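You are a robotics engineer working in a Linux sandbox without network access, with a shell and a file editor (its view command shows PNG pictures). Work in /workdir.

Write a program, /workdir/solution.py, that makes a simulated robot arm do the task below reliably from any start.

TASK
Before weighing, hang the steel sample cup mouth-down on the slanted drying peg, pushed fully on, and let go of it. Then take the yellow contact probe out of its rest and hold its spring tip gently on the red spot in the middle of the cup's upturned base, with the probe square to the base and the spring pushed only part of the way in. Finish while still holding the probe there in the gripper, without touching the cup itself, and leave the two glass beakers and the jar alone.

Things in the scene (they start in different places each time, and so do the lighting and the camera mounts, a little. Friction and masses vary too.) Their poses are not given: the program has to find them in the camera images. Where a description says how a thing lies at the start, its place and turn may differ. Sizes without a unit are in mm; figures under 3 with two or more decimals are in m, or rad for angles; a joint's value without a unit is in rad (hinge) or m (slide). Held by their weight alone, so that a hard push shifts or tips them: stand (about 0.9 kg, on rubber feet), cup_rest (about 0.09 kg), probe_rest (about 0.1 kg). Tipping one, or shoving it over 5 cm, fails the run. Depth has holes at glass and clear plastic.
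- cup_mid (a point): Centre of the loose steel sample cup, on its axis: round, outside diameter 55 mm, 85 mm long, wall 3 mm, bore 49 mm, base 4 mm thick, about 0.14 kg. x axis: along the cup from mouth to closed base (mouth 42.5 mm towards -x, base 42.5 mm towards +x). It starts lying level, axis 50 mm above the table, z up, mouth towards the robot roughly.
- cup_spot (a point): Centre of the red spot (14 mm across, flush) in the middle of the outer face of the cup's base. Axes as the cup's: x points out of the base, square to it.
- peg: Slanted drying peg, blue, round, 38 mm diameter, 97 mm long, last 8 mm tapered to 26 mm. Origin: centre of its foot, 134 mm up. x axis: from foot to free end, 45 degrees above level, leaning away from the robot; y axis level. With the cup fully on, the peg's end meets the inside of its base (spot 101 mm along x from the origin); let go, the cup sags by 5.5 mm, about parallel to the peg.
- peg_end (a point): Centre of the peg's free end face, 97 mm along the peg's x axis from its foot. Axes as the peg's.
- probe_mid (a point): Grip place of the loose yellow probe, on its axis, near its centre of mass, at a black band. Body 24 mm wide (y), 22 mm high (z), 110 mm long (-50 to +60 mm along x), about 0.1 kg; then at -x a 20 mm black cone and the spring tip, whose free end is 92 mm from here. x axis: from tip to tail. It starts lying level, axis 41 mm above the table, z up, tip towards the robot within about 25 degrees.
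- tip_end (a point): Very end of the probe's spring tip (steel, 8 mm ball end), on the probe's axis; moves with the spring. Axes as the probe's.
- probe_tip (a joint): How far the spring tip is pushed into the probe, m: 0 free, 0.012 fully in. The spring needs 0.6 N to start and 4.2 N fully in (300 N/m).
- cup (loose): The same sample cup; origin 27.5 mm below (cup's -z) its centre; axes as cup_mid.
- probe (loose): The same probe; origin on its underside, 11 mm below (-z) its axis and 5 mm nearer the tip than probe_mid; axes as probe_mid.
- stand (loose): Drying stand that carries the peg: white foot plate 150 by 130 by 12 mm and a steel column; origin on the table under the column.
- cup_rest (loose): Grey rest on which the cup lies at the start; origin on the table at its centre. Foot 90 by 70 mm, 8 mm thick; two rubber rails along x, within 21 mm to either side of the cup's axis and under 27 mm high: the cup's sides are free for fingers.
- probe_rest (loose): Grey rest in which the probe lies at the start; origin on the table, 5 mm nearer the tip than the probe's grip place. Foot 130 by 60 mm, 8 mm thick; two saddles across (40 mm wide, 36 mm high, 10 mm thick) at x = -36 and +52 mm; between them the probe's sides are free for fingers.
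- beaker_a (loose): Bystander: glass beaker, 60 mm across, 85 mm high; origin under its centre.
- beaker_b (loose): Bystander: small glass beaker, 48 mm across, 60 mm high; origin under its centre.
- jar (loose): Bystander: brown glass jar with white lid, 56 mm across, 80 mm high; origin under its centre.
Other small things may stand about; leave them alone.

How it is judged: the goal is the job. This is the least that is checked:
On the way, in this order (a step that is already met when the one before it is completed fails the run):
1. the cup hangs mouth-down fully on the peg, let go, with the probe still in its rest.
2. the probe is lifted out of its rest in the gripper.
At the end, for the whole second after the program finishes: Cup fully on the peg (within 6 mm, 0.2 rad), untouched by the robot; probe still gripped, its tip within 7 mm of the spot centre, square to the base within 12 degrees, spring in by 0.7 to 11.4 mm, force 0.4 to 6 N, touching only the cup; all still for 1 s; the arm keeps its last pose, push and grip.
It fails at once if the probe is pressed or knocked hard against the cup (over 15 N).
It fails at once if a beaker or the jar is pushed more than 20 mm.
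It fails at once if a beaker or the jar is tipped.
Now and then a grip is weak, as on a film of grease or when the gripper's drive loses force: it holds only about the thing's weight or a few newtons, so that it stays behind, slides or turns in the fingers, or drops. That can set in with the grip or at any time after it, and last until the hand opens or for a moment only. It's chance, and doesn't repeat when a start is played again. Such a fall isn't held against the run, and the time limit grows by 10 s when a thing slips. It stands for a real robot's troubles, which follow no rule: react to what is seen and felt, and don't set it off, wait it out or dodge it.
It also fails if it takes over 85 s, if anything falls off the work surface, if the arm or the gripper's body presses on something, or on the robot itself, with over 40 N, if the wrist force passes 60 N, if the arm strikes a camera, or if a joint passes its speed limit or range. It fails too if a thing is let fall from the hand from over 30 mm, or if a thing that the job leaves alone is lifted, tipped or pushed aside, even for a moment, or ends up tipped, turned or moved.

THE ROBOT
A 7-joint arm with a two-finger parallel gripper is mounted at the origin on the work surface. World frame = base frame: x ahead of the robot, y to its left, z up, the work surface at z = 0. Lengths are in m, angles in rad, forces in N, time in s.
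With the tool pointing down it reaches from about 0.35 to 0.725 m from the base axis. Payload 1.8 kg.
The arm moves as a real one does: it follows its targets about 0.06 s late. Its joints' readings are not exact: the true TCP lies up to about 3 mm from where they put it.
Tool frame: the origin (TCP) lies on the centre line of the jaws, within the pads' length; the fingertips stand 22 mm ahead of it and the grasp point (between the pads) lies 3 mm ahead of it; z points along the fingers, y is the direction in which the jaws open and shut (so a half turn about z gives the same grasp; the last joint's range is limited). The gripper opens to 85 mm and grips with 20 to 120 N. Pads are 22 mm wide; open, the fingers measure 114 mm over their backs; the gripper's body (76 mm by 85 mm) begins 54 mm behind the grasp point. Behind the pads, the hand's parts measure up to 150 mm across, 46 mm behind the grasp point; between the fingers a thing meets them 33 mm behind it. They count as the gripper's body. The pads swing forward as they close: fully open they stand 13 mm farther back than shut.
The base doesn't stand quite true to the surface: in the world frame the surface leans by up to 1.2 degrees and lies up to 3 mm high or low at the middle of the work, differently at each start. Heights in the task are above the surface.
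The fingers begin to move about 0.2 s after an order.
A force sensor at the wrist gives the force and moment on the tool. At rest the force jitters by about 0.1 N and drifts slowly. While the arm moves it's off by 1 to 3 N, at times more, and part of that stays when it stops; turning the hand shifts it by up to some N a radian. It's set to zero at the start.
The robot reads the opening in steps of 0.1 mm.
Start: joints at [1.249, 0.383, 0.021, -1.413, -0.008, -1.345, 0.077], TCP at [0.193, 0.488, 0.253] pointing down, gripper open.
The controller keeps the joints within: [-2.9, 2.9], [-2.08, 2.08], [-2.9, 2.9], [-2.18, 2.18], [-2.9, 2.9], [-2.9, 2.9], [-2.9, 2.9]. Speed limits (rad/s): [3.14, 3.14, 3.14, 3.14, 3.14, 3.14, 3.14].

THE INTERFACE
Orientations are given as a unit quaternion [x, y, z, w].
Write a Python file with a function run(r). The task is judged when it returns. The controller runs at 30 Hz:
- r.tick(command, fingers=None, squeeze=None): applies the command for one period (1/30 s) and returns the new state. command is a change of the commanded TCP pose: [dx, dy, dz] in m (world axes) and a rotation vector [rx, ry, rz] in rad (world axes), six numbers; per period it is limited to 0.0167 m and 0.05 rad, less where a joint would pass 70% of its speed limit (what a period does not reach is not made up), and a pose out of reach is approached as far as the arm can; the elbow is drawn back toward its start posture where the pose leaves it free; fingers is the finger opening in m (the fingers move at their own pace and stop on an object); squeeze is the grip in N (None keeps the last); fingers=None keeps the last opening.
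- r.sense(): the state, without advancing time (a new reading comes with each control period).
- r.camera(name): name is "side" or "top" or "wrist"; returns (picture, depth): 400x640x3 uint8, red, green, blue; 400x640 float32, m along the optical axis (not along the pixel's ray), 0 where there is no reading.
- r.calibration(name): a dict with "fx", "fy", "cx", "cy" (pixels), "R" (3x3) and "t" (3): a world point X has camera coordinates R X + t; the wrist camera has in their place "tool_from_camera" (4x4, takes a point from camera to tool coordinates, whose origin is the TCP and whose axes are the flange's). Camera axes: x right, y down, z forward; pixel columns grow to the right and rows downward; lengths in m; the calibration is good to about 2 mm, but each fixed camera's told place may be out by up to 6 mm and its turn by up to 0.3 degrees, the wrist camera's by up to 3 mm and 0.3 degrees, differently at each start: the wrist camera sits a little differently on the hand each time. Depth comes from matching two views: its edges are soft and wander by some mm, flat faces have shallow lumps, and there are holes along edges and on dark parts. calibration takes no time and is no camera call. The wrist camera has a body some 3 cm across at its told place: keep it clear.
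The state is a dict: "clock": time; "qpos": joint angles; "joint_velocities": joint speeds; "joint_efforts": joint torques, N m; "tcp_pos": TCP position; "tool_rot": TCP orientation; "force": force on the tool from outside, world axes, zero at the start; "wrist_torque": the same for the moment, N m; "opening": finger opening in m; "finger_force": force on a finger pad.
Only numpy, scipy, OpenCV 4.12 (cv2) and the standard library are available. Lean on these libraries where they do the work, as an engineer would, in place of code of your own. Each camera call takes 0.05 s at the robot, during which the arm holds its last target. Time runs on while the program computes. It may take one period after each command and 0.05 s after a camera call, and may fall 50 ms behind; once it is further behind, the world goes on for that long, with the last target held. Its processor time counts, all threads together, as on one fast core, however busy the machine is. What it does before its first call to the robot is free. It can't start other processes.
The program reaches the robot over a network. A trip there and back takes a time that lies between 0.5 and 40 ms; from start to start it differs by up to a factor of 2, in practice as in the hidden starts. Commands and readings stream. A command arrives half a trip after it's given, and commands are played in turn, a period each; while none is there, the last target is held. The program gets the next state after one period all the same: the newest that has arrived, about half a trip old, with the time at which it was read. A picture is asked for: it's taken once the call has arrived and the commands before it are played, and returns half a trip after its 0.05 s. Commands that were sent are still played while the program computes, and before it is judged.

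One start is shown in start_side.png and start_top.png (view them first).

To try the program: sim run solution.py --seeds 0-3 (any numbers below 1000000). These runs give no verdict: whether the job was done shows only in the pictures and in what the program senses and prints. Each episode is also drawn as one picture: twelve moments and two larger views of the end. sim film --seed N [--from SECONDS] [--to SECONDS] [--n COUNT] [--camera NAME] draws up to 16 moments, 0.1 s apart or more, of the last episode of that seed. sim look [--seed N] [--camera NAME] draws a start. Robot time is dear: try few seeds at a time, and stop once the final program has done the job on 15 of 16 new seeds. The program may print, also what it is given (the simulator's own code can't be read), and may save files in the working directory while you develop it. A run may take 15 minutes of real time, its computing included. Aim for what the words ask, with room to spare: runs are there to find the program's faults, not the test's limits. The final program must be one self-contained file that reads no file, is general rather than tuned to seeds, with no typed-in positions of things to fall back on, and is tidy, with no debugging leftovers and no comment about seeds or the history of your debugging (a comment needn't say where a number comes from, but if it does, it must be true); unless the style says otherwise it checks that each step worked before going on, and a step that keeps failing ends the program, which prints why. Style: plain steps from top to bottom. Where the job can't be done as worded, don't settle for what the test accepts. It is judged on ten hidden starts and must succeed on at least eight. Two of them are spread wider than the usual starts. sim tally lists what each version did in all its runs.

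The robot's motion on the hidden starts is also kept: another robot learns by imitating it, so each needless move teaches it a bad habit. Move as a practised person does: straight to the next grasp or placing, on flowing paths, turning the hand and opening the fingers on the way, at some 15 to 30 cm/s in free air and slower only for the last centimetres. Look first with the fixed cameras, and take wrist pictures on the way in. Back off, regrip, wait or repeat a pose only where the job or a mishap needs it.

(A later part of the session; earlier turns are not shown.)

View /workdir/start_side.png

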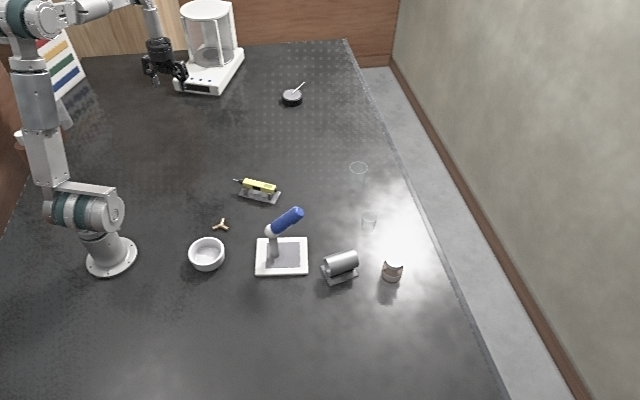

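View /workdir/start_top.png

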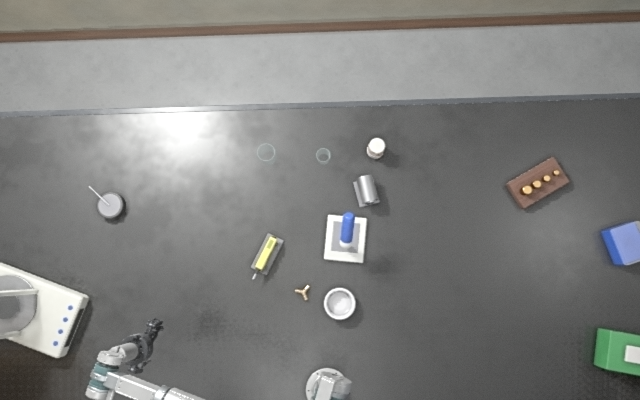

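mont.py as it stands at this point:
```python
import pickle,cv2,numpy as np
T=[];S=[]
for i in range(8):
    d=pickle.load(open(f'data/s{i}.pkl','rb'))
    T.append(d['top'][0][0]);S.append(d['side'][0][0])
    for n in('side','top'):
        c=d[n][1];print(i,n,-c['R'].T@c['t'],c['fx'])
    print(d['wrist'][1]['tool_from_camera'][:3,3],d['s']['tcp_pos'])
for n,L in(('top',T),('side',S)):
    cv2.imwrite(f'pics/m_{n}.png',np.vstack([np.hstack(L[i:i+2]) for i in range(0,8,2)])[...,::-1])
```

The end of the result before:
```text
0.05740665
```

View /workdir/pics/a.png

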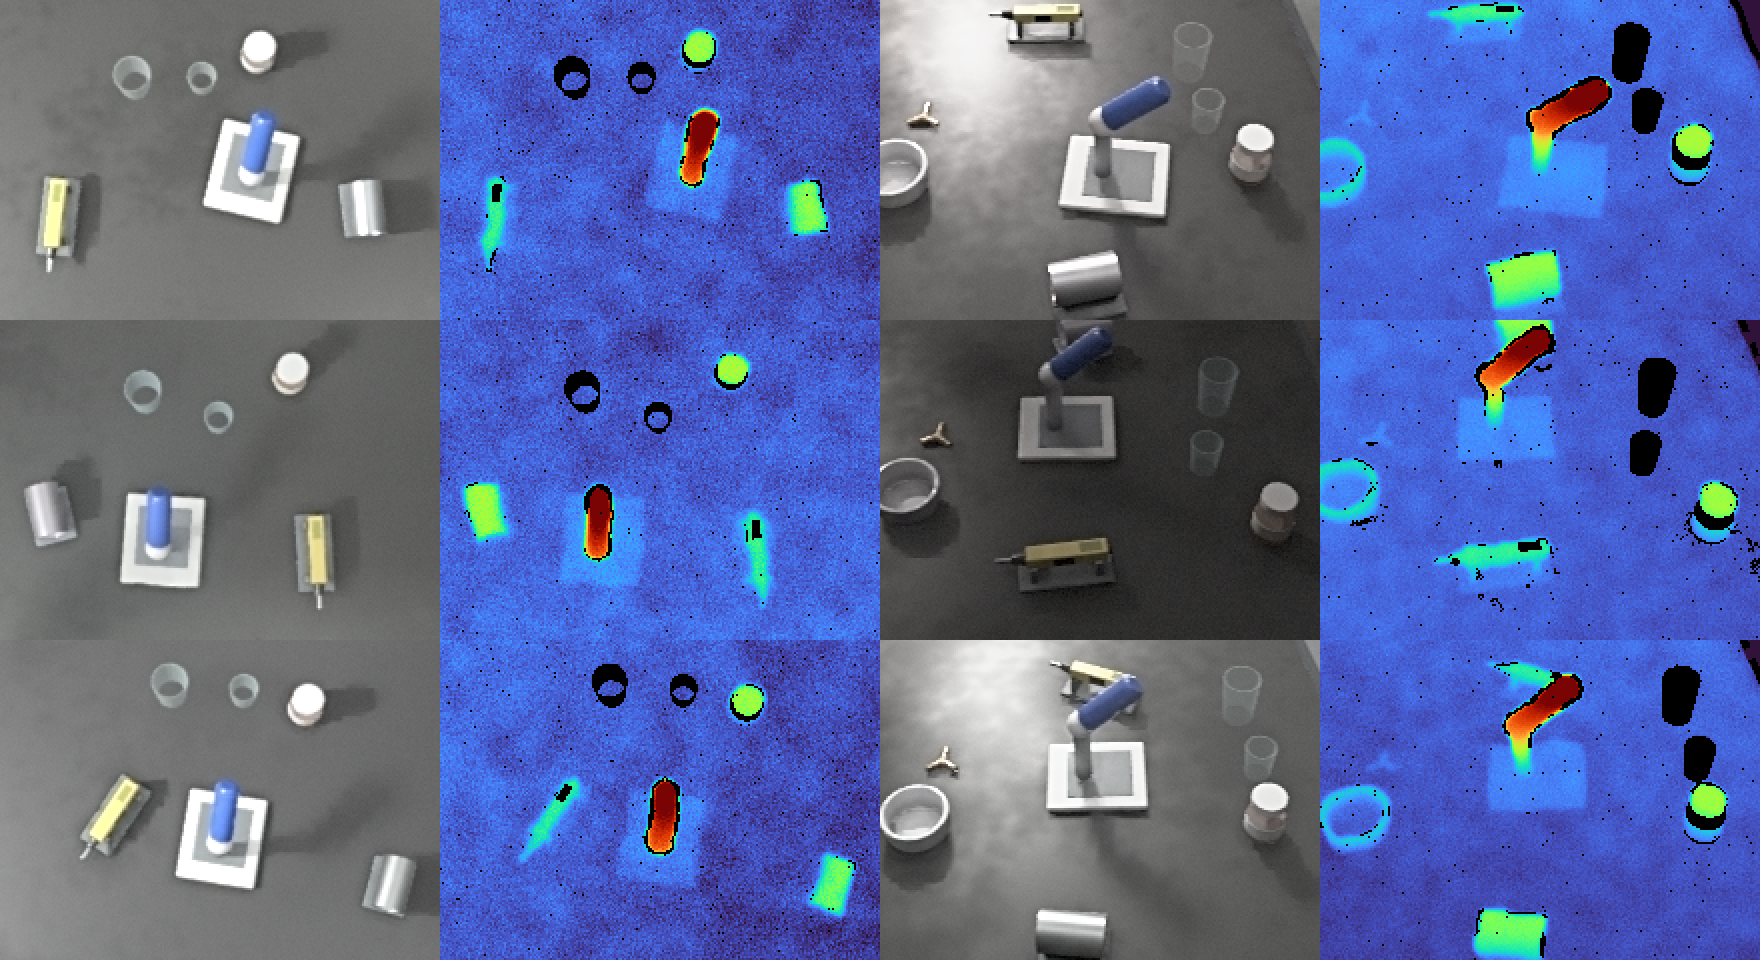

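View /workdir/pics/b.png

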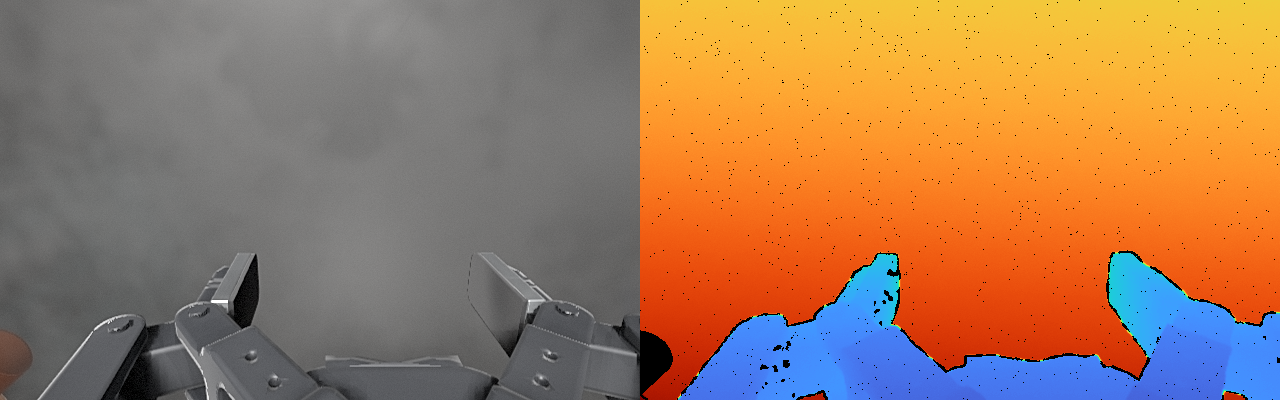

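```bash
cd /workdir; cat > co.py <<'E'
import pickle,cv2,numpy as np
def cloud(dep,c):
    v,u=np.indices(dep.shape)
    P=np.stack([(u-c['cx'])/c['fx']*dep,(v-c['cy'])/c['fy']*dep,dep],-1)
    return (P-c['t'])@c['R']
def coarse(im,dep,c,verbose=False):
    P=cloud(dep,c); rad=np.hypot(P[...,0],P[...,1])
    ws=(dep>0)&(rad>.25)&(rad<.85)&(abs(P[...,1])<.42)&(P[...,0]>.25)
    Q=P[ws&(abs(P[...,2])<.04)][::7]; A=np.c_[Q[:,:2],np.ones(len(Q))];k=np.ones(len(Q),bool)
    for t in(.012,.008,.006):
        pl=np.linalg.lstsq(A[k],Q[k,2],rcond=None)[0];k=abs(A@pl-Q[:,2])<t
    h=P[...,2]-P[...,:2]@pl[:2]-pl[2]
    hsv=cv2.cvtColor(im,cv2.COLOR_RGB2HSV)
    out={'pl':pl}
    def pca(p):
        m=p.mean(0);w,v=np.linalg.eigh(np.cov((p-m).T));a=v[:,1]*np.sign(v[0,1]);return m,np.arctan2(a[1],a[0]),np.sqrt(12*w)
    blue=ws&(cv2.inRange(hsv,(100,80,30),(125,255,255))>0)&(h>.1)&(h<.25)
    out['peg']=pca(P[blue][:,:2])
    yel=ws&(cv2.inRange(hsv,(18,60,60),(38,255,255))>0)&(h>.03)&(h<.07)
    out['probe']=pca(P[yel][:,:2])
    n,lab,st,_=cv2.connectedComponentsWithStats((ws&(h>.055)&(h<.1)).astype(np.uint8))
    for i in range(1,n):
        if st[i,4]>150:
            p=pca(P[lab==i][:,:2])
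            if verbose:print('  blob',st[i,4],p,np.median(h[lab==i]))
            if p[2][1]>.07 and p[2][0]<.065: out['cup']=p
    if verbose: print('  hsv',np.percentile(hsv[blue],[5,50,95],axis=0).T.tolist(),np.percentile(hsv[yel],[5,50,95],axis=0).T.tolist())
    return out
if __name__=='__main__':
  np.set_printoptions(precision=3,suppress=True)
  for i in range(8):
    d=pickle.load(open(f'data/s{i}.pkl','rb'))
    print(i,coarse(*d['top'][0],d['top'][1],True))
E
python3 co.py
cat co.py | sed '/__main__/,$d' > ex1.py; cat >> ex1.py <<'E'
from scipy.spatial.transform import Rotation as Ro
def run(r):
    log=[];pics=[]
    s=r.sense();cp=s['tcp_pos'].copy();cR=Ro.from_quat(s['tool_rot'])
    top=r.camera('top');side=r.camera('side')
    o=coarse(*top,r.calibration('top'));print(o)
    def ori(yaw,pitch):return Ro.from_euler('z',yaw)*Ro.from_euler('y',-pitch)*Ro.from_euler('x',np.pi)
    def tick(d,**k):
        s=r.tick(d,**k);log.append((dict(s),cp.copy(),cR.as_quat()));return s
    def go(p,R,v=.25,**k):
        nonlocal cp,cR
        dp=np.array(p)-cp;dr=(R*cR.inv()).as_rotvec()
        n=int(30*max(1.5*np.linalg.norm(dp)/v,1.5*np.linalg.norm(dr)/1.0,.3))
        u=np.linspace(0,1,n+1);u=np.diff(3*u**2-2*u**3)
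        for a in u:
            cp=cp+a*dp;cR=Ro.from_rotvec(a*dr)*cR
            tick(np.r_[a*dp,a*dr],**k)
    def wait(n,**k):
        for _ in range(n):tick(np.zeros(6),**k)
    def pic(name):
        a=r.sense();im=r.camera('wrist');b=r.sense();pics.append((name,im,a,b));print(name,a['clock'],b['clock'],b['tcp_pos']-cp,b['qpos'].round(2))
    pr,py,_=o['probe'];pg,gy,_=o['peg'];cu,cy,_=o['cup']
    go([*pr,.16],ori(py,0));pic('probe0');wait(10);pic('probe')
    go([pg[0],pg[1]+.09,.30],ori(gy,0));pic('peg0');wait(10);pic('peg')
    go([pg[0]+.07,pg[1],.30],ori(gy,.78));wait(10);pic('pegtilt')
    go([*cu,.30],ori(cy,0))
    go([*cu,.17],ori(cy,0));pic('cup0');wait(10);pic('cup')
    wait(25,fingers=.055);pic('f55');wait(25,fingers=.024);pic('f24')
    go([cu[0],cu[1],.2],ori(cy+.6,-.4)*Ro.from_euler('x',.4));wait(10);pic('cuptilt')
    go([cu[0],cu[1],.185],ori(cy+.6,-.4)*Ro.from_euler('x',.4),v=.015);wait(20)
    pickle.dump(dict(log=log,pics=pics,cal=r.calibration('wrist'),o=o),open('data/ex1.pkl','wb'))
E
sim run ex1.py --seeds 0
```

```text
  blob 184 (array([ 0.795, -0.086]), np.float64(-0.3567421947434437), array([0.043, 0.047])) 0.07812273551160967
  blob 326 (array([ 0.528, -0.257]), np.float64(0.15796957931786498), array([0.044, 0.077])) 0.07214249941987551
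  hsv [[110.0, 111.0, 112.0], [90.0, 135.0, 148.0], [146.0, 226.0, 252.0]] [[29.0, 30.0, 30.0], [62.0, 73.0, 82.0], [136.0, 255.0, 255.0]]
0 {'pl': array([-0.003,  0.011,  0.002]), 'peg': (array([ 0.622, -0.081]), np.float64(-0.26940967278393874), array([0.033, 0.084])), 'probe': (array([0.517, 0.247]), np.float64(-0.13033809948879196), array([0.023, 0.094])), 'cup': (array([ 0.528, -0.257]), np.float64(0.15796957931786498), array([0.044, 0.077]))}
  blob 157 (array([ 0.741, -0.1  ]), np.float64(-0.7562288156678887), array([0.039, 0.045])) 0.07688450980793739
  blob 322 (array([ 0.588, -0.237]), np.float64(0.3633217441690311), array([0.044, 0.08 ])) 0.06981204399201335
  hsv [[109.0, 111.0, 111.0], [91.0, 141.0, 148.0], [140.55, 174.0, 255.0]] [[30.0, 30.0, 31.0], [61.0, 73.0, 85.0], [149.6, 255.0, 255.0]]
1 {'pl': array([-0.02 ,  0.005,  0.009]), 'peg': (array([0.476, 0.079]), np.float64(0.19433850127651164), array([0.032, 0.08 ])), 'probe': (array([0.5  , 0.254]), np.float64(0.17945541204151544), array([0.021, 0.097])), 'cup': (array([ 0.588, -0.237]), np.float64(0.3633217441690311), array([0.044, 0.08 ]))}
  blob 161 (array([ 0.813, -0.14 ]), np.float64(1.0633087398674863), array([0.042, 0.043])) 0.07772550940570676
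  blob 322 (array([ 0.591, -0.201]), np.float64(-0.4218619865608899), array([0.044, 0.079])) 0.07087680418558473
  hsv [[112.0, 112.0, 113.0], [97.7, 134.0, 146.0], [120.0, 202.0, 237.0]] [[24.0, 25.0, 27.0], [63.0, 82.0, 96.0], [141.65, 255.0, 255.0]]
2 {'pl': array([ 0.008,  0.015, -0.003]), 'peg': (array([0.566, 0.06 ]), np.float64(-0.21040309955431608), array([0.032, 0.08 ])), 'probe': (array([0.544, 0.285]), np.float64(-0.01675209796388194), array([0.026, 0.105])), 'cup': (array([ 0.591, -0.201]), np.float64(-0.4218619865608899), array([0.044, 0.079]))}
  blob 169 (array([ 0.796, -0.179]), np.float64(-0.6382242470405042), array([0.041, 0.046])) 0.08120770551789191
  blob 330 (array([ 0.475, -0.243]), np.float64(-0.3975017995629264), array([0.045, 0.077])) 0.07059696076938271
  hsv [[111.0, 111.0, 112.0], [84.95, 141.0, 162.0], [103.0, 179.5, 209.10000000000002]] [[22.0, 23.0, 24.0], [61.0, 86.0, 100.0], [138.5, 251.0, 255.0]]
3 {'pl': array([ 0.019,  0.003, -0.011]), 'peg': (array([0.641, 0.003]), np.float64(0.014463661650702522), array([0.035, 0.078])), 'probe': (array([0.538, 0.286]), np.float64(-0.17312461555831116), array([0.026, 0.111])), 'cup': (array([ 0.475, -0.243]), np.float64(-0.3975017995629264), array([0.045, 0.077]))}
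  blob 344 (array([ 0.548, -0.307]), np.float64(-0.22187037176443633), array([0.048, 0.077])) 0.07153249330744532
  hsv [[110.0, 111.0, 111.0], [101.7, 140.0, 156.0], [115.0, 196.5, 233.0]] [[24.0, 24.0, 27.0], [62.35, 84.0, 100.0], [158.75, 255.0, 255.0]]
4 {'pl': array([-0.015, -0.004,  0.004]), 'peg': (array([ 0.579, -0.087]), np.float64(-0.18612319857355392), array([0.03, 0.08])), 'probe': (array([0.595, 0.16 ]), np.float64(-0.21916793578701677), array([0.023, 0.111])), 'cup': (array([ 0.548, -0.307]), np.float64(-0.22187037176443633), array([0.048, 0.077]))}
  blob 166 (array([ 0.773, -0.179]), np.float64(-0.5586656101270225), array([0.04 , 0.047])) 0.07907810841193852
  blob 339 (array([0.445, 0.341]), np.float64(-0.200777031972936), array([0.044, 0.079])) 0.06999289052504336
  hsv [[111.0, 112.0, 112.0], [92.35, 142.0, 156.0], [119.0, 187.5, 230.64999999999998]] [[24.0, 25.0, 26.0], [63.0, 84.0, 102.0], [138.0, 240.0, 249.0]]
5 {'pl': array([-0.001,  0.019, -0.   ]), 'peg': (array([0.666, 0.072]), np.float64(-0.09629478741995111), array([0.033, 0.079])), 'probe': (array([ 0.579, -0.198]), np.float64(-0.3625203037696542), array([0.025, 0.108])), 'cup': (array([0.445, 0.341]), np.float64(-0.200777031972936), array([0.044, 0.079]))}
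  blob 177 (array([ 0.797, -0.14 ]), np.float64(-0.8062808274374381), array([0.043, 0.045])) 0.07815152910466543
  blob 356 (array([0.56 , 0.261]), np.float64(0.27403195124942437), array([0.046, 0.081])) 0.07228162639058597
  hsv [[112.0, 112.0, 112.0], [99.25, 125.5, 135.0], [134.0, 211.5, 250.0]] [[25.0, 26.0, 28.0], [63.0, 77.0, 98.0], [129.0, 233.0, 238.0]]
6 {'pl': array([-0.015, -0.001,  0.012]), 'peg': (array([0.537, 0.069]), np.float64(-0.0807297528794977), array([0.032, 0.077])), 'probe': (array([ 0.499, -0.185]), np.float64(0.08829173502121737), array([0.029, 0.108])), 'cup': (array([0.56 , 0.261]), np.float64(0.27403195124942437), array([0.046, 0.081]))}
  blob 179 (array([ 0.775, -0.135]), np.float64(-0.3400535269583734), array([0.043, 0.047])) 0.07676470906742996
  blob 333 (array([ 0.477, -0.279]), np.float64(-0.25967342590573794), array([0.042, 0.08 ])) 0.07071804555332444
  hsv [[110.0, 111.0, 112.0], [96.25, 135.5, 158.0], [139.25, 231.0, 255.0]] [[27.0, 30.0, 30.0], [63.0, 75.0, 85.0], [111.65, 255.0, 255.0]]
7 {'pl': array([ 0.012,  0.015, -0.008]), 'peg': (array([ 0.568, -0.005]), np.float64(-0.06836903817651105), array([0.033, 0.08 ])), 'probe': (array([0.583, 0.178]), np.float64(-0.5907294945025867), array([0.024, 0.104])), 'cup': (array([ 0.477, -0.279]), np.float64(-0.25967342590573794), array([0.042, 0.08 ]))}
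seed 0: ran (16.35 s)
  peaks (forces smoothed over 0.04 s; joint_speed as a share of its limit): {'wrist_N': 1.53, 'joint_speed': 0.47}
  printed:
    {'pl': array([-0.00284661,  0.01219964,  0.00160211]), 'peg': (array([ 0.61977227, -0.08087533]), np.float64(-0.2641883773647811), array([0.03229225, 0.07973685])), 'probe': (array([0.51768387, 0.24732471]), np.float64(-0.12429084071576943), array([0.02093212, 0.09611024])), 'cup': (array([ 0.52878547, -0.25699893]), np.float64(0.08968650502202395), array([0.0445464 , 0.07796942]))}
    probe0 2.625 2.6917 [ 0.00496636 -0.0036693   0.00359338] [ 0.63  0.61 -0.2  -1.35  0.11 -1.2   0.55]
    probe 3.025 3.0917 [ 0.00546819 -0.000864    0.00342885] [ 0.62  0.6  -0.17 -1.35  0.09 -1.2   0.56]
    peg0 4.8583 4.925 [ 0.00429076 -0.00510646  0.00514896] [ 0.1   0.63 -0.05 -0.89  0.02 -1.62  0.33]
    peg 5.2583 5.325 [ 0.00561253 -0.00122325  0.00410519] [ 0.09  0.63 -0.03 -0.89  0.   -1.62  0.33]
    pegtilt 6.825 6.8917 [ 0.00487772 -0.00262814  0.00254658] [ 0.2   0.41 -0.26 -1.54 -0.22 -0.46  0.44]
    cup0 9.0583 9.125 [ 0.00647621 -0.00112637  0.00508086] [-0.4   0.58  0.03 -1.33 -0.03 -1.22 -0.46]
    cup 9.4583 9.525 [ 0.00517485 -0.00240025  0.00421556] [-0.4   0.58  0.03 -1.33 -0.03 -1.22 -0.46]
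    f55 10.3583 10.425 [ 0.00480891 -0.0028712   0.00355067] [-0.41  0.58  0.03 -1.33 -0.03 -1.22 -0.45]
    f24 11.2583 11.325 [ 0.00477955 -0.0028371   0.00322344] [-0.41  0.58  0.04 -1.33 -0.03 -1.22 -0.45]
    cuptilt 12.7917 12.8667 [ 0.00498941 -0.00287081  0.00347933] [-0.4   0.96  0.21 -0.66 -0.26 -2.07 -0.9 ]
seed 0 drawn, picture: /workdir/pics/film_9_0.png
1 run
```

```bash
cd /workdir; cat > an1.py <<'E'
import pickle,cv2,numpy as np
from scipy.spatial.transform import Rotation as Ro
from scipy.optimize import least_squares
np.set_printoptions(precision=4,suppress=True,linewidth=160)
d=pickle.load(open('data/ex1.pkl','rb'))
L=d['log']
q=np.array([l[0]['qpos'] for l in L]);p=np.array([l[0]['tcp_pos'] for l in L]);R=Ro.from_quat([l[0]['tool_rot'] for l in L])
def fk(q,x,sg):
    R=Ro.identity(len(q));p=np.zeros((len(q),3))
    for i,a in enumerate('zyzyzyz'):
        p=p+R.apply(x[3*i:3*i+3]);R=R*Ro.from_euler(a,sg[i]*q[:,i])
    return p+R.apply(x[21:24]),R
import itertools
best=[]
for sg in itertools.product([1,-1],repeat=7):
    _,Rr=fk(q,np.zeros(24),sg);D=Rr.inv()*R;best.append(((D*D.mean().inv()).magnitude().mean(),sg,D.mean().as_rotvec()))
best.sort(key=lambda b:b[0]);print(best[:2]);sg=best[0][1]
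o=least_squares(lambda x:np.r_[(fk(q,x,sg)[0]-p).ravel(),1e-4*x],np.zeros(24));print(o.x.reshape(-1,3),abs(o.fun).max())
for l in L[::6]:
    s=l[0];print('%.2f'%s['clock'],(s['tcp_pos']-l[1])*1000,(Ro.from_quat(s['tool_rot'])*Ro.from_quat(l[2]).inv()).as_rotvec(degrees=True).round(2),s['force'].round(2),s['wrist_torque'].round(3),round(s['opening'],4))
ims=[]
for n,(im,dep),a,b in d['pics']:
    if n.endswith('0'):continue
    h=cv2.applyColorMap(np.clip(dep/.45*255,0,255).astype(np.uint8),cv2.COLORMAP_TURBO);h[dep==0]=0
    ims.append(np.hstack([im[...,::-1],h]))
cv2.imwrite('pics/a.png',np.vstack(ims[:4]));cv2.imwrite('pics/b.png',np.vstack(ims[4:]))
E
python3 an1.py
```

View /workdir/pics/a.png

View /workdir/pics/b.png

View /workdir/pics/film_9_0.png

```text
[(np.float64(3.080077821274778e-16), (1, 1, 1, -1, 1, -1, 1), array([-0.    , -0.    ,  3.1412])), (np.float64(0.20144512270406625), (1, 1, 1, -1, -1, -1, 1), array([-0.1334,  0.084 , -3.1149]))]
[[ 0.     -0.      0.1068]
 [ 0.      0.0304  0.1068]
 [-0.      0.0304  0.2206]
 [ 0.     -0.0288  0.2206]
 [-0.     -0.0288  0.1833]
 [ 0.     -0.0199  0.1833]
 [-0.     -0.0199  0.1435]
 [ 0.     -0.      0.1435]] 2.2061999934919657e-05
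0.16 [-0.5791  0.3341  0.082 ] [ 0.01 -0.    0.09] [-0.14 -0.03 -0.07] [-0.004  0.014 -0.011] 0.0853
0.36 [-5.9335  5.2232  2.6128] [ 0.16 -0.02  1.11] [-1.46  1.54  0.09] [0.069 0.071 0.002] 0.0853
0.56 [-3.6333  4.491   5.2823] [-0.03 -0.66  1.56] [-0.57  0.74 -0.55] [ 0.011  0.029 -0.004] 0.0853
0.76 [-5.0327  4.9293  6.3409] [-0.15 -0.73  2.  ] [-0.99 -0.75  0.38] [0.004 0.01  0.002] 0.0853
0.96 [-6.635   5.7957  7.7609] [-0.18 -0.75  2.38] [ 0.19 -0.46 -0.51] [ 0.002 -0.035 -0.011] 0.0853
1.16 [-7.7884  6.5236  9.1129] [-0.19 -0.77  2.62] [ 1.34 -0.41  0.01] [-0.012 -0.021 -0.007] 0.0853
1.36 [-8.2864  6.8331  9.1393] [-0.33 -0.71  2.72] [ 1.62  0.7  -0.67] [-0.003 -0.058 -0.013] 0.0853
1.56 [-10.1838   4.427    6.7228] [-0.72 -0.31  2.59] [ 1.22 -0.92 -0.18] [-0.054 -0.051 -0.008] 0.0853
1.76 [-9.4038  3.8714  6.4532] [-0.78 -0.23  2.32] [ 2.2  -1.33 -0.95] [-0.053 -0.078 -0.009] 0.0853
1.96 [-7.9774  2.7336  6.0379] [-0.83 -0.13  1.88] [ 3.19 -2.79 -0.33] [-0.072 -0.08  -0.013] 0.0853
2.16 [-5.6502  1.0845  5.3845] [-0.85 -0.07  1.29] [ 2.41 -2.53 -0.6 ] [-0.079 -0.096 -0.032] 0.0853
2.36 [-0.5278 -1.9415  5.2592] [-0.86 -0.19  0.59] [ 2.42 -2.86 -0.64] [-0.112 -0.086 -0.025] 0.0853
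2.56 [ 3.1864 -3.4726  4.141 ] [-0.7  -0.09 -0.2 ] [ 2.85 -3.05 -0.03] [-0.105 -0.09  -0.038] 0.0853
2.83 [ 4.6732 -2.1788  3.0171] [-0.76 -0.06 -0.29] [ 2.56 -3.2  -0.25] [-0.111 -0.079 -0.041] 0.0853
3.02 [4.0966 1.1671 2.4527] [-0.74 -0.    0.03] [ 2.62 -3.06 -0.18] [-0.088 -0.072 -0.04 ] 0.0853
3.29 [2.3485 4.4798 0.3692] [-0.57 -0.07 -0.08] [ 2.15 -2.27 -0.53] [-0.037 -0.046 -0.04 ] 0.0853
3.49 [-0.9261  5.4049 -3.2888] [-0.89  0.18  0.  ] [ 2.27 -2.25 -0.76] [-0.075 -0.054 -0.021] 0.0853
3.69 [-0.7211  8.2883 -3.9204] [-0.84 -0.04  0.1 ] [ 2.44 -3.43 -0.3 ] [-0.08  -0.067 -0.027] 0.0853
3.89 [-1.3346  9.6128 -4.7912] [-0.86 -0.04  0.16] [ 2.99 -3.1  -0.71] [-0.086 -0.075 -0.031] 0.0853
4.09 [-1.518   9.5177 -3.3113] [-0.82 -0.16  0.18] [ 2.9  -3.54 -0.17] [-0.101 -0.091 -0.027] 0.0853
4.29 [-1.1777  7.8127 -0.348 ] [-0.81 -0.35  0.14] [ 2.52 -3.41 -0.05] [-0.11  -0.085 -0.037] 0.0853
4.49 [-0.198   4.6768  1.3494] [-0.86 -0.35  0.02] [ 2.97 -3.31 -0.22] [-0.139 -0.097 -0.047] 0.0853
4.69 [ 1.4919 -2.0705  3.7843] [-0.88 -0.34 -0.37] [ 2.56 -4.21  0.37] [-0.132 -0.088 -0.043] 0.0853
4.96 [ 4.3919 -4.9583  4.9892] [-0.8  -0.13 -0.37] [ 2.55 -3.75 -0.3 ] [-0.143 -0.071 -0.046] 0.0853
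5.16 [ 4.994  -0.1157  4.2115] [-0.77 -0.09  0.04] [ 1.94 -4.17 -0.63] [-0.136 -0.075 -0.044] 0.0853
5.42 [ 4.5446 -0.7055  3.3445] [-0.62  0.72 -0.18] [ 2.37 -3.5   0.37] [-0.113 -0.062 -0.037] 0.0853
5.62 [0.5882 4.9386 1.0776] [ 0.17  3.02 -0.23] [ 2.93 -2.98 -0.16] [-0.09  -0.064 -0.041] 0.0853
5.83 [-1.2644  6.2729  1.492 ] [ 0.54  4.02 -0.48] [ 2.91 -3.87  0.93] [-0.04   0.039 -0.047] 0.0853
6.03 [-1.5321  6.301   1.6474] [ 0.65  4.11 -0.6 ] [ 2.32 -3.09  2.01] [-0.027  0.189 -0.065] 0.0853
6.22 [-0.3782  4.2909  1.3718] [ 0.54  3.33 -0.78] [ 1.56 -4.53  1.91] [ 0.006  0.281 -0.095] 0.0853
6.42 [2.1334 0.4321 0.9195] [ 0.18  1.68 -0.9 ] [ 1.47 -3.63  1.57] [ 0.045  0.33  -0.095] 0.0853
6.62 [ 4.665  -2.4121  2.614 ] [-0.25  0.12 -0.82] [ 1.67 -3.3   2.52] [ 0.038  0.338 -0.088] 0.0853
6.83 [ 4.8744 -2.5827  2.6065] [-0.36  0.02 -0.76] [ 1.85 -3.12  2.33] [ 0.058  0.34  -0.079] 0.0853
7.09 [8.3119 3.3308 0.8912] [-0.63 -1.17 -1.16] [ 1.91 -2.51  2.59] [ 0.074  0.318 -0.059] 0.0853
7.29 [11.7675  7.4903 -0.0128] [-0.97 -2.24 -1.53] [ 1.7  -3.37  1.57] [ 0.03   0.295 -0.069] 0.0853
7.49 [13.9157  9.2145  0.9187] [-1.31 -2.96 -1.53] [ 2.56 -2.4   1.78] [ 0.011  0.237 -0.054] 0.0853
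7.69 [13.9769  8.7855  4.4773] [-1.52 -3.41 -1.47] [ 2.04 -2.51  1.47] [-0.035  0.142 -0.046] 0.0853
7.89 [12.4634  7.0385  4.5207] [-1.4  -3.06 -1.24] [ 3.23 -1.98  0.91] [-0.054  0.047 -0.05 ] 0.0853
8.09 [7.8468 0.5389 4.4229] [-1.31 -2.11 -1.03] [ 2.48 -2.22  0.53] [-0.058 -0.034 -0.04 ] 0.0853
8.29 [ 2.4556 -5.1349  4.321 ] [-1.13 -0.59 -0.4 ] [ 2.5  -2.86 -0.08] [-0.104 -0.044 -0.033] 0.0853
8.49 [ 5.5331 -4.9958 18.7531] [-1.31 -0.66  0.02] [ 2.34 -3.12  1.63] [-0.147 -0.061 -0.021] 0.0853
8.69 [ 6.8058 -1.9791 23.8343] [-0.98 -0.57  0.22] [ 2.29 -2.97  0.2 ] [-0.103 -0.073 -0.026] 0.0853
8.89 [ 7.0732 -1.1801 19.4907] [-0.81 -0.53  0.22] [ 2.26 -2.86 -0.62] [-0.065 -0.068 -0.021] 0.0853
9.16 [ 6.3784 -1.4561  4.8756] [-0.79 -0.41  0.15] [ 2.76 -2.14 -0.3 ] [-0.072 -0.074 -0.03 ] 0.0853
9.36 [ 5.9825 -1.4665  4.4607] [-0.77 -0.39 -0.02] [ 2.89 -1.9  -0.03] [-0.056 -0.092 -0.028] 0.0853
9.62 [ 4.8694 -2.8183  4.1503] [-0.78 -0.33 -0.24] [ 2.82 -2.44  0.07] [-0.079 -0.066 -0.033] 0.0853
9.82 [ 4.4916 -3.4745  3.9539] [-0.78 -0.32 -0.33] [ 2.71 -2.93 -0.14] [-0.099 -0.081 -0.026] 0.0754
10.03 [ 4.7097 -3.0436  3.7539] [-0.75 -0.31 -0.29] [ 2.46 -2.78 -0.09] [-0.095 -0.065 -0.025] 0.055
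10.22 [ 4.788  -2.9064  3.6559] [-0.74 -0.3  -0.26] [ 2.54 -2.61  0.29] [-0.081 -0.074 -0.03 ] 0.055
10.49 [ 4.8162 -2.859   3.5358] [-0.74 -0.29 -0.26] [ 2.54 -2.8   0.15] [-0.085 -0.068 -0.03 ] 0.055
10.69 [ 4.8115 -2.8664  3.4757] [-0.74 -0.28 -0.25] [ 2.67 -2.65  0.3 ] [-0.08  -0.086 -0.033] 0.0491
10.89 [ 4.8101 -2.8086  3.3754] [-0.73 -0.27 -0.25] [ 2.57 -2.68  0.5 ] [-0.089 -0.084 -0.031] 0.0241
11.09 [ 4.804  -2.8321  3.3105] [-0.73 -0.27 -0.25] [ 2.6  -2.52  0.29] [-0.094 -0.071 -0.041] 0.024
11.36 [ 4.7969 -2.8079  3.1407] [-0.76 -0.34 -0.32] [ 2.38 -2.6   0.11] [-0.093 -0.063 -0.031] 0.024
11.56 [ 2.8134 -1.7744  1.1062] [-1.29 -1.62 -1.7 ] [ 2.15 -2.25 -0.14] [-0.067 -0.074 -0.032] 0.024
11.76 [ 4.4688 -2.591   0.1567] [-1.8  -2.95 -2.57] [ 2.2  -2.43 -0.06] [-0.109 -0.138 -0.024] 0.024
11.96 [ 4.8245 -2.8302 -0.4146] [-1.88 -3.33 -2.75] [ 2.76 -1.76 -1.22] [-0.11  -0.246 -0.003] 0.024
12.16 [ 4.4    -4.3497 -0.4719] [-1.59 -3.03 -2.46] [ 1.82 -0.87 -1.44] [-0.097 -0.312 -0.008] 0.024
12.36 [ 4.8026 -3.8783  0.0175] [-1.02 -1.99 -1.31] [ 1.71 -0.59 -1.14] [-0.087 -0.362  0.017] 0.024
12.56 [ 4.9133 -3.2001  1.7227] [-0.44 -0.77 -0.07] [ 1.38 -0.51 -1.2 ] [-0.095 -0.4   -0.005] 0.024
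12.76 [ 4.947  -3.1694  3.3899] [-0.57 -0.71  0.  ] [ 1.3  -0.65 -1.01] [-0.073 -0.397  0.   ] 0.024
13.03 [ 4.857  -2.8282  3.976 ] [-0.57 -0.64  0.01] [ 1.57 -0.79 -1.04] [-0.084 -0.392 -0.009] 0.024
13.23 [ 4.8667 -2.8513  4.975 ] [-0.57 -0.63 -0.02] [ 1.43 -0.81 -1.19] [-0.082 -0.381  0.   ] 0.024
13.43 [ 5.6172 -3.2944  5.7213] [-0.65 -0.82 -0.04] [ 0.61 -0.63 -0.78] [-0.087 -0.366  0.011] 0.024
13.63 [ 5.167  -2.975   5.0719] [-0.59 -0.7  -0.01] [ 1.11 -1.14 -1.34] [-0.101 -0.392  0.01 ] 0.024
13.83 [ 4.9313 -2.8746  4.7389] [-0.57 -0.64 -0.  ] [ 1.   -0.96 -1.16] [-0.084 -0.388 -0.008] 0.024
14.03 [ 4.8547 -2.8491  4.4698] [-0.57 -0.63 -0.  ] [ 0.92 -0.34 -1.  ] [-0.076 -0.383  0.   ] 0.024
14.23 [ 4.8346 -2.8293  4.1017] [-0.57 -0.62  0.  ] [ 0.88 -0.68 -0.93] [-0.085 -0.376 -0.013] 0.024
14.43 [ 4.8054 -2.8282  3.6815] [-0.57 -0.62  0.  ] [ 1.1  -0.98 -1.27] [-0.083 -0.379  0.001] 0.024
14.63 [ 4.6427 -2.7635  3.5234] [-0.55 -0.58  0.01] [ 1.01 -1.06 -1.15] [-0.082 -0.389  0.004] 0.024
14.83 [ 4.4781 -2.6979  3.3794] [-0.54 -0.54  0.01] [ 0.93 -0.9  -1.19] [-0.085 -0.389  0.002] 0.024
15.03 [ 4.3293 -2.6311  3.2479] [-0.53 -0.51  0.02] [ 1.15 -0.94 -1.13] [-0.089 -0.386 -0.005] 0.024
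```

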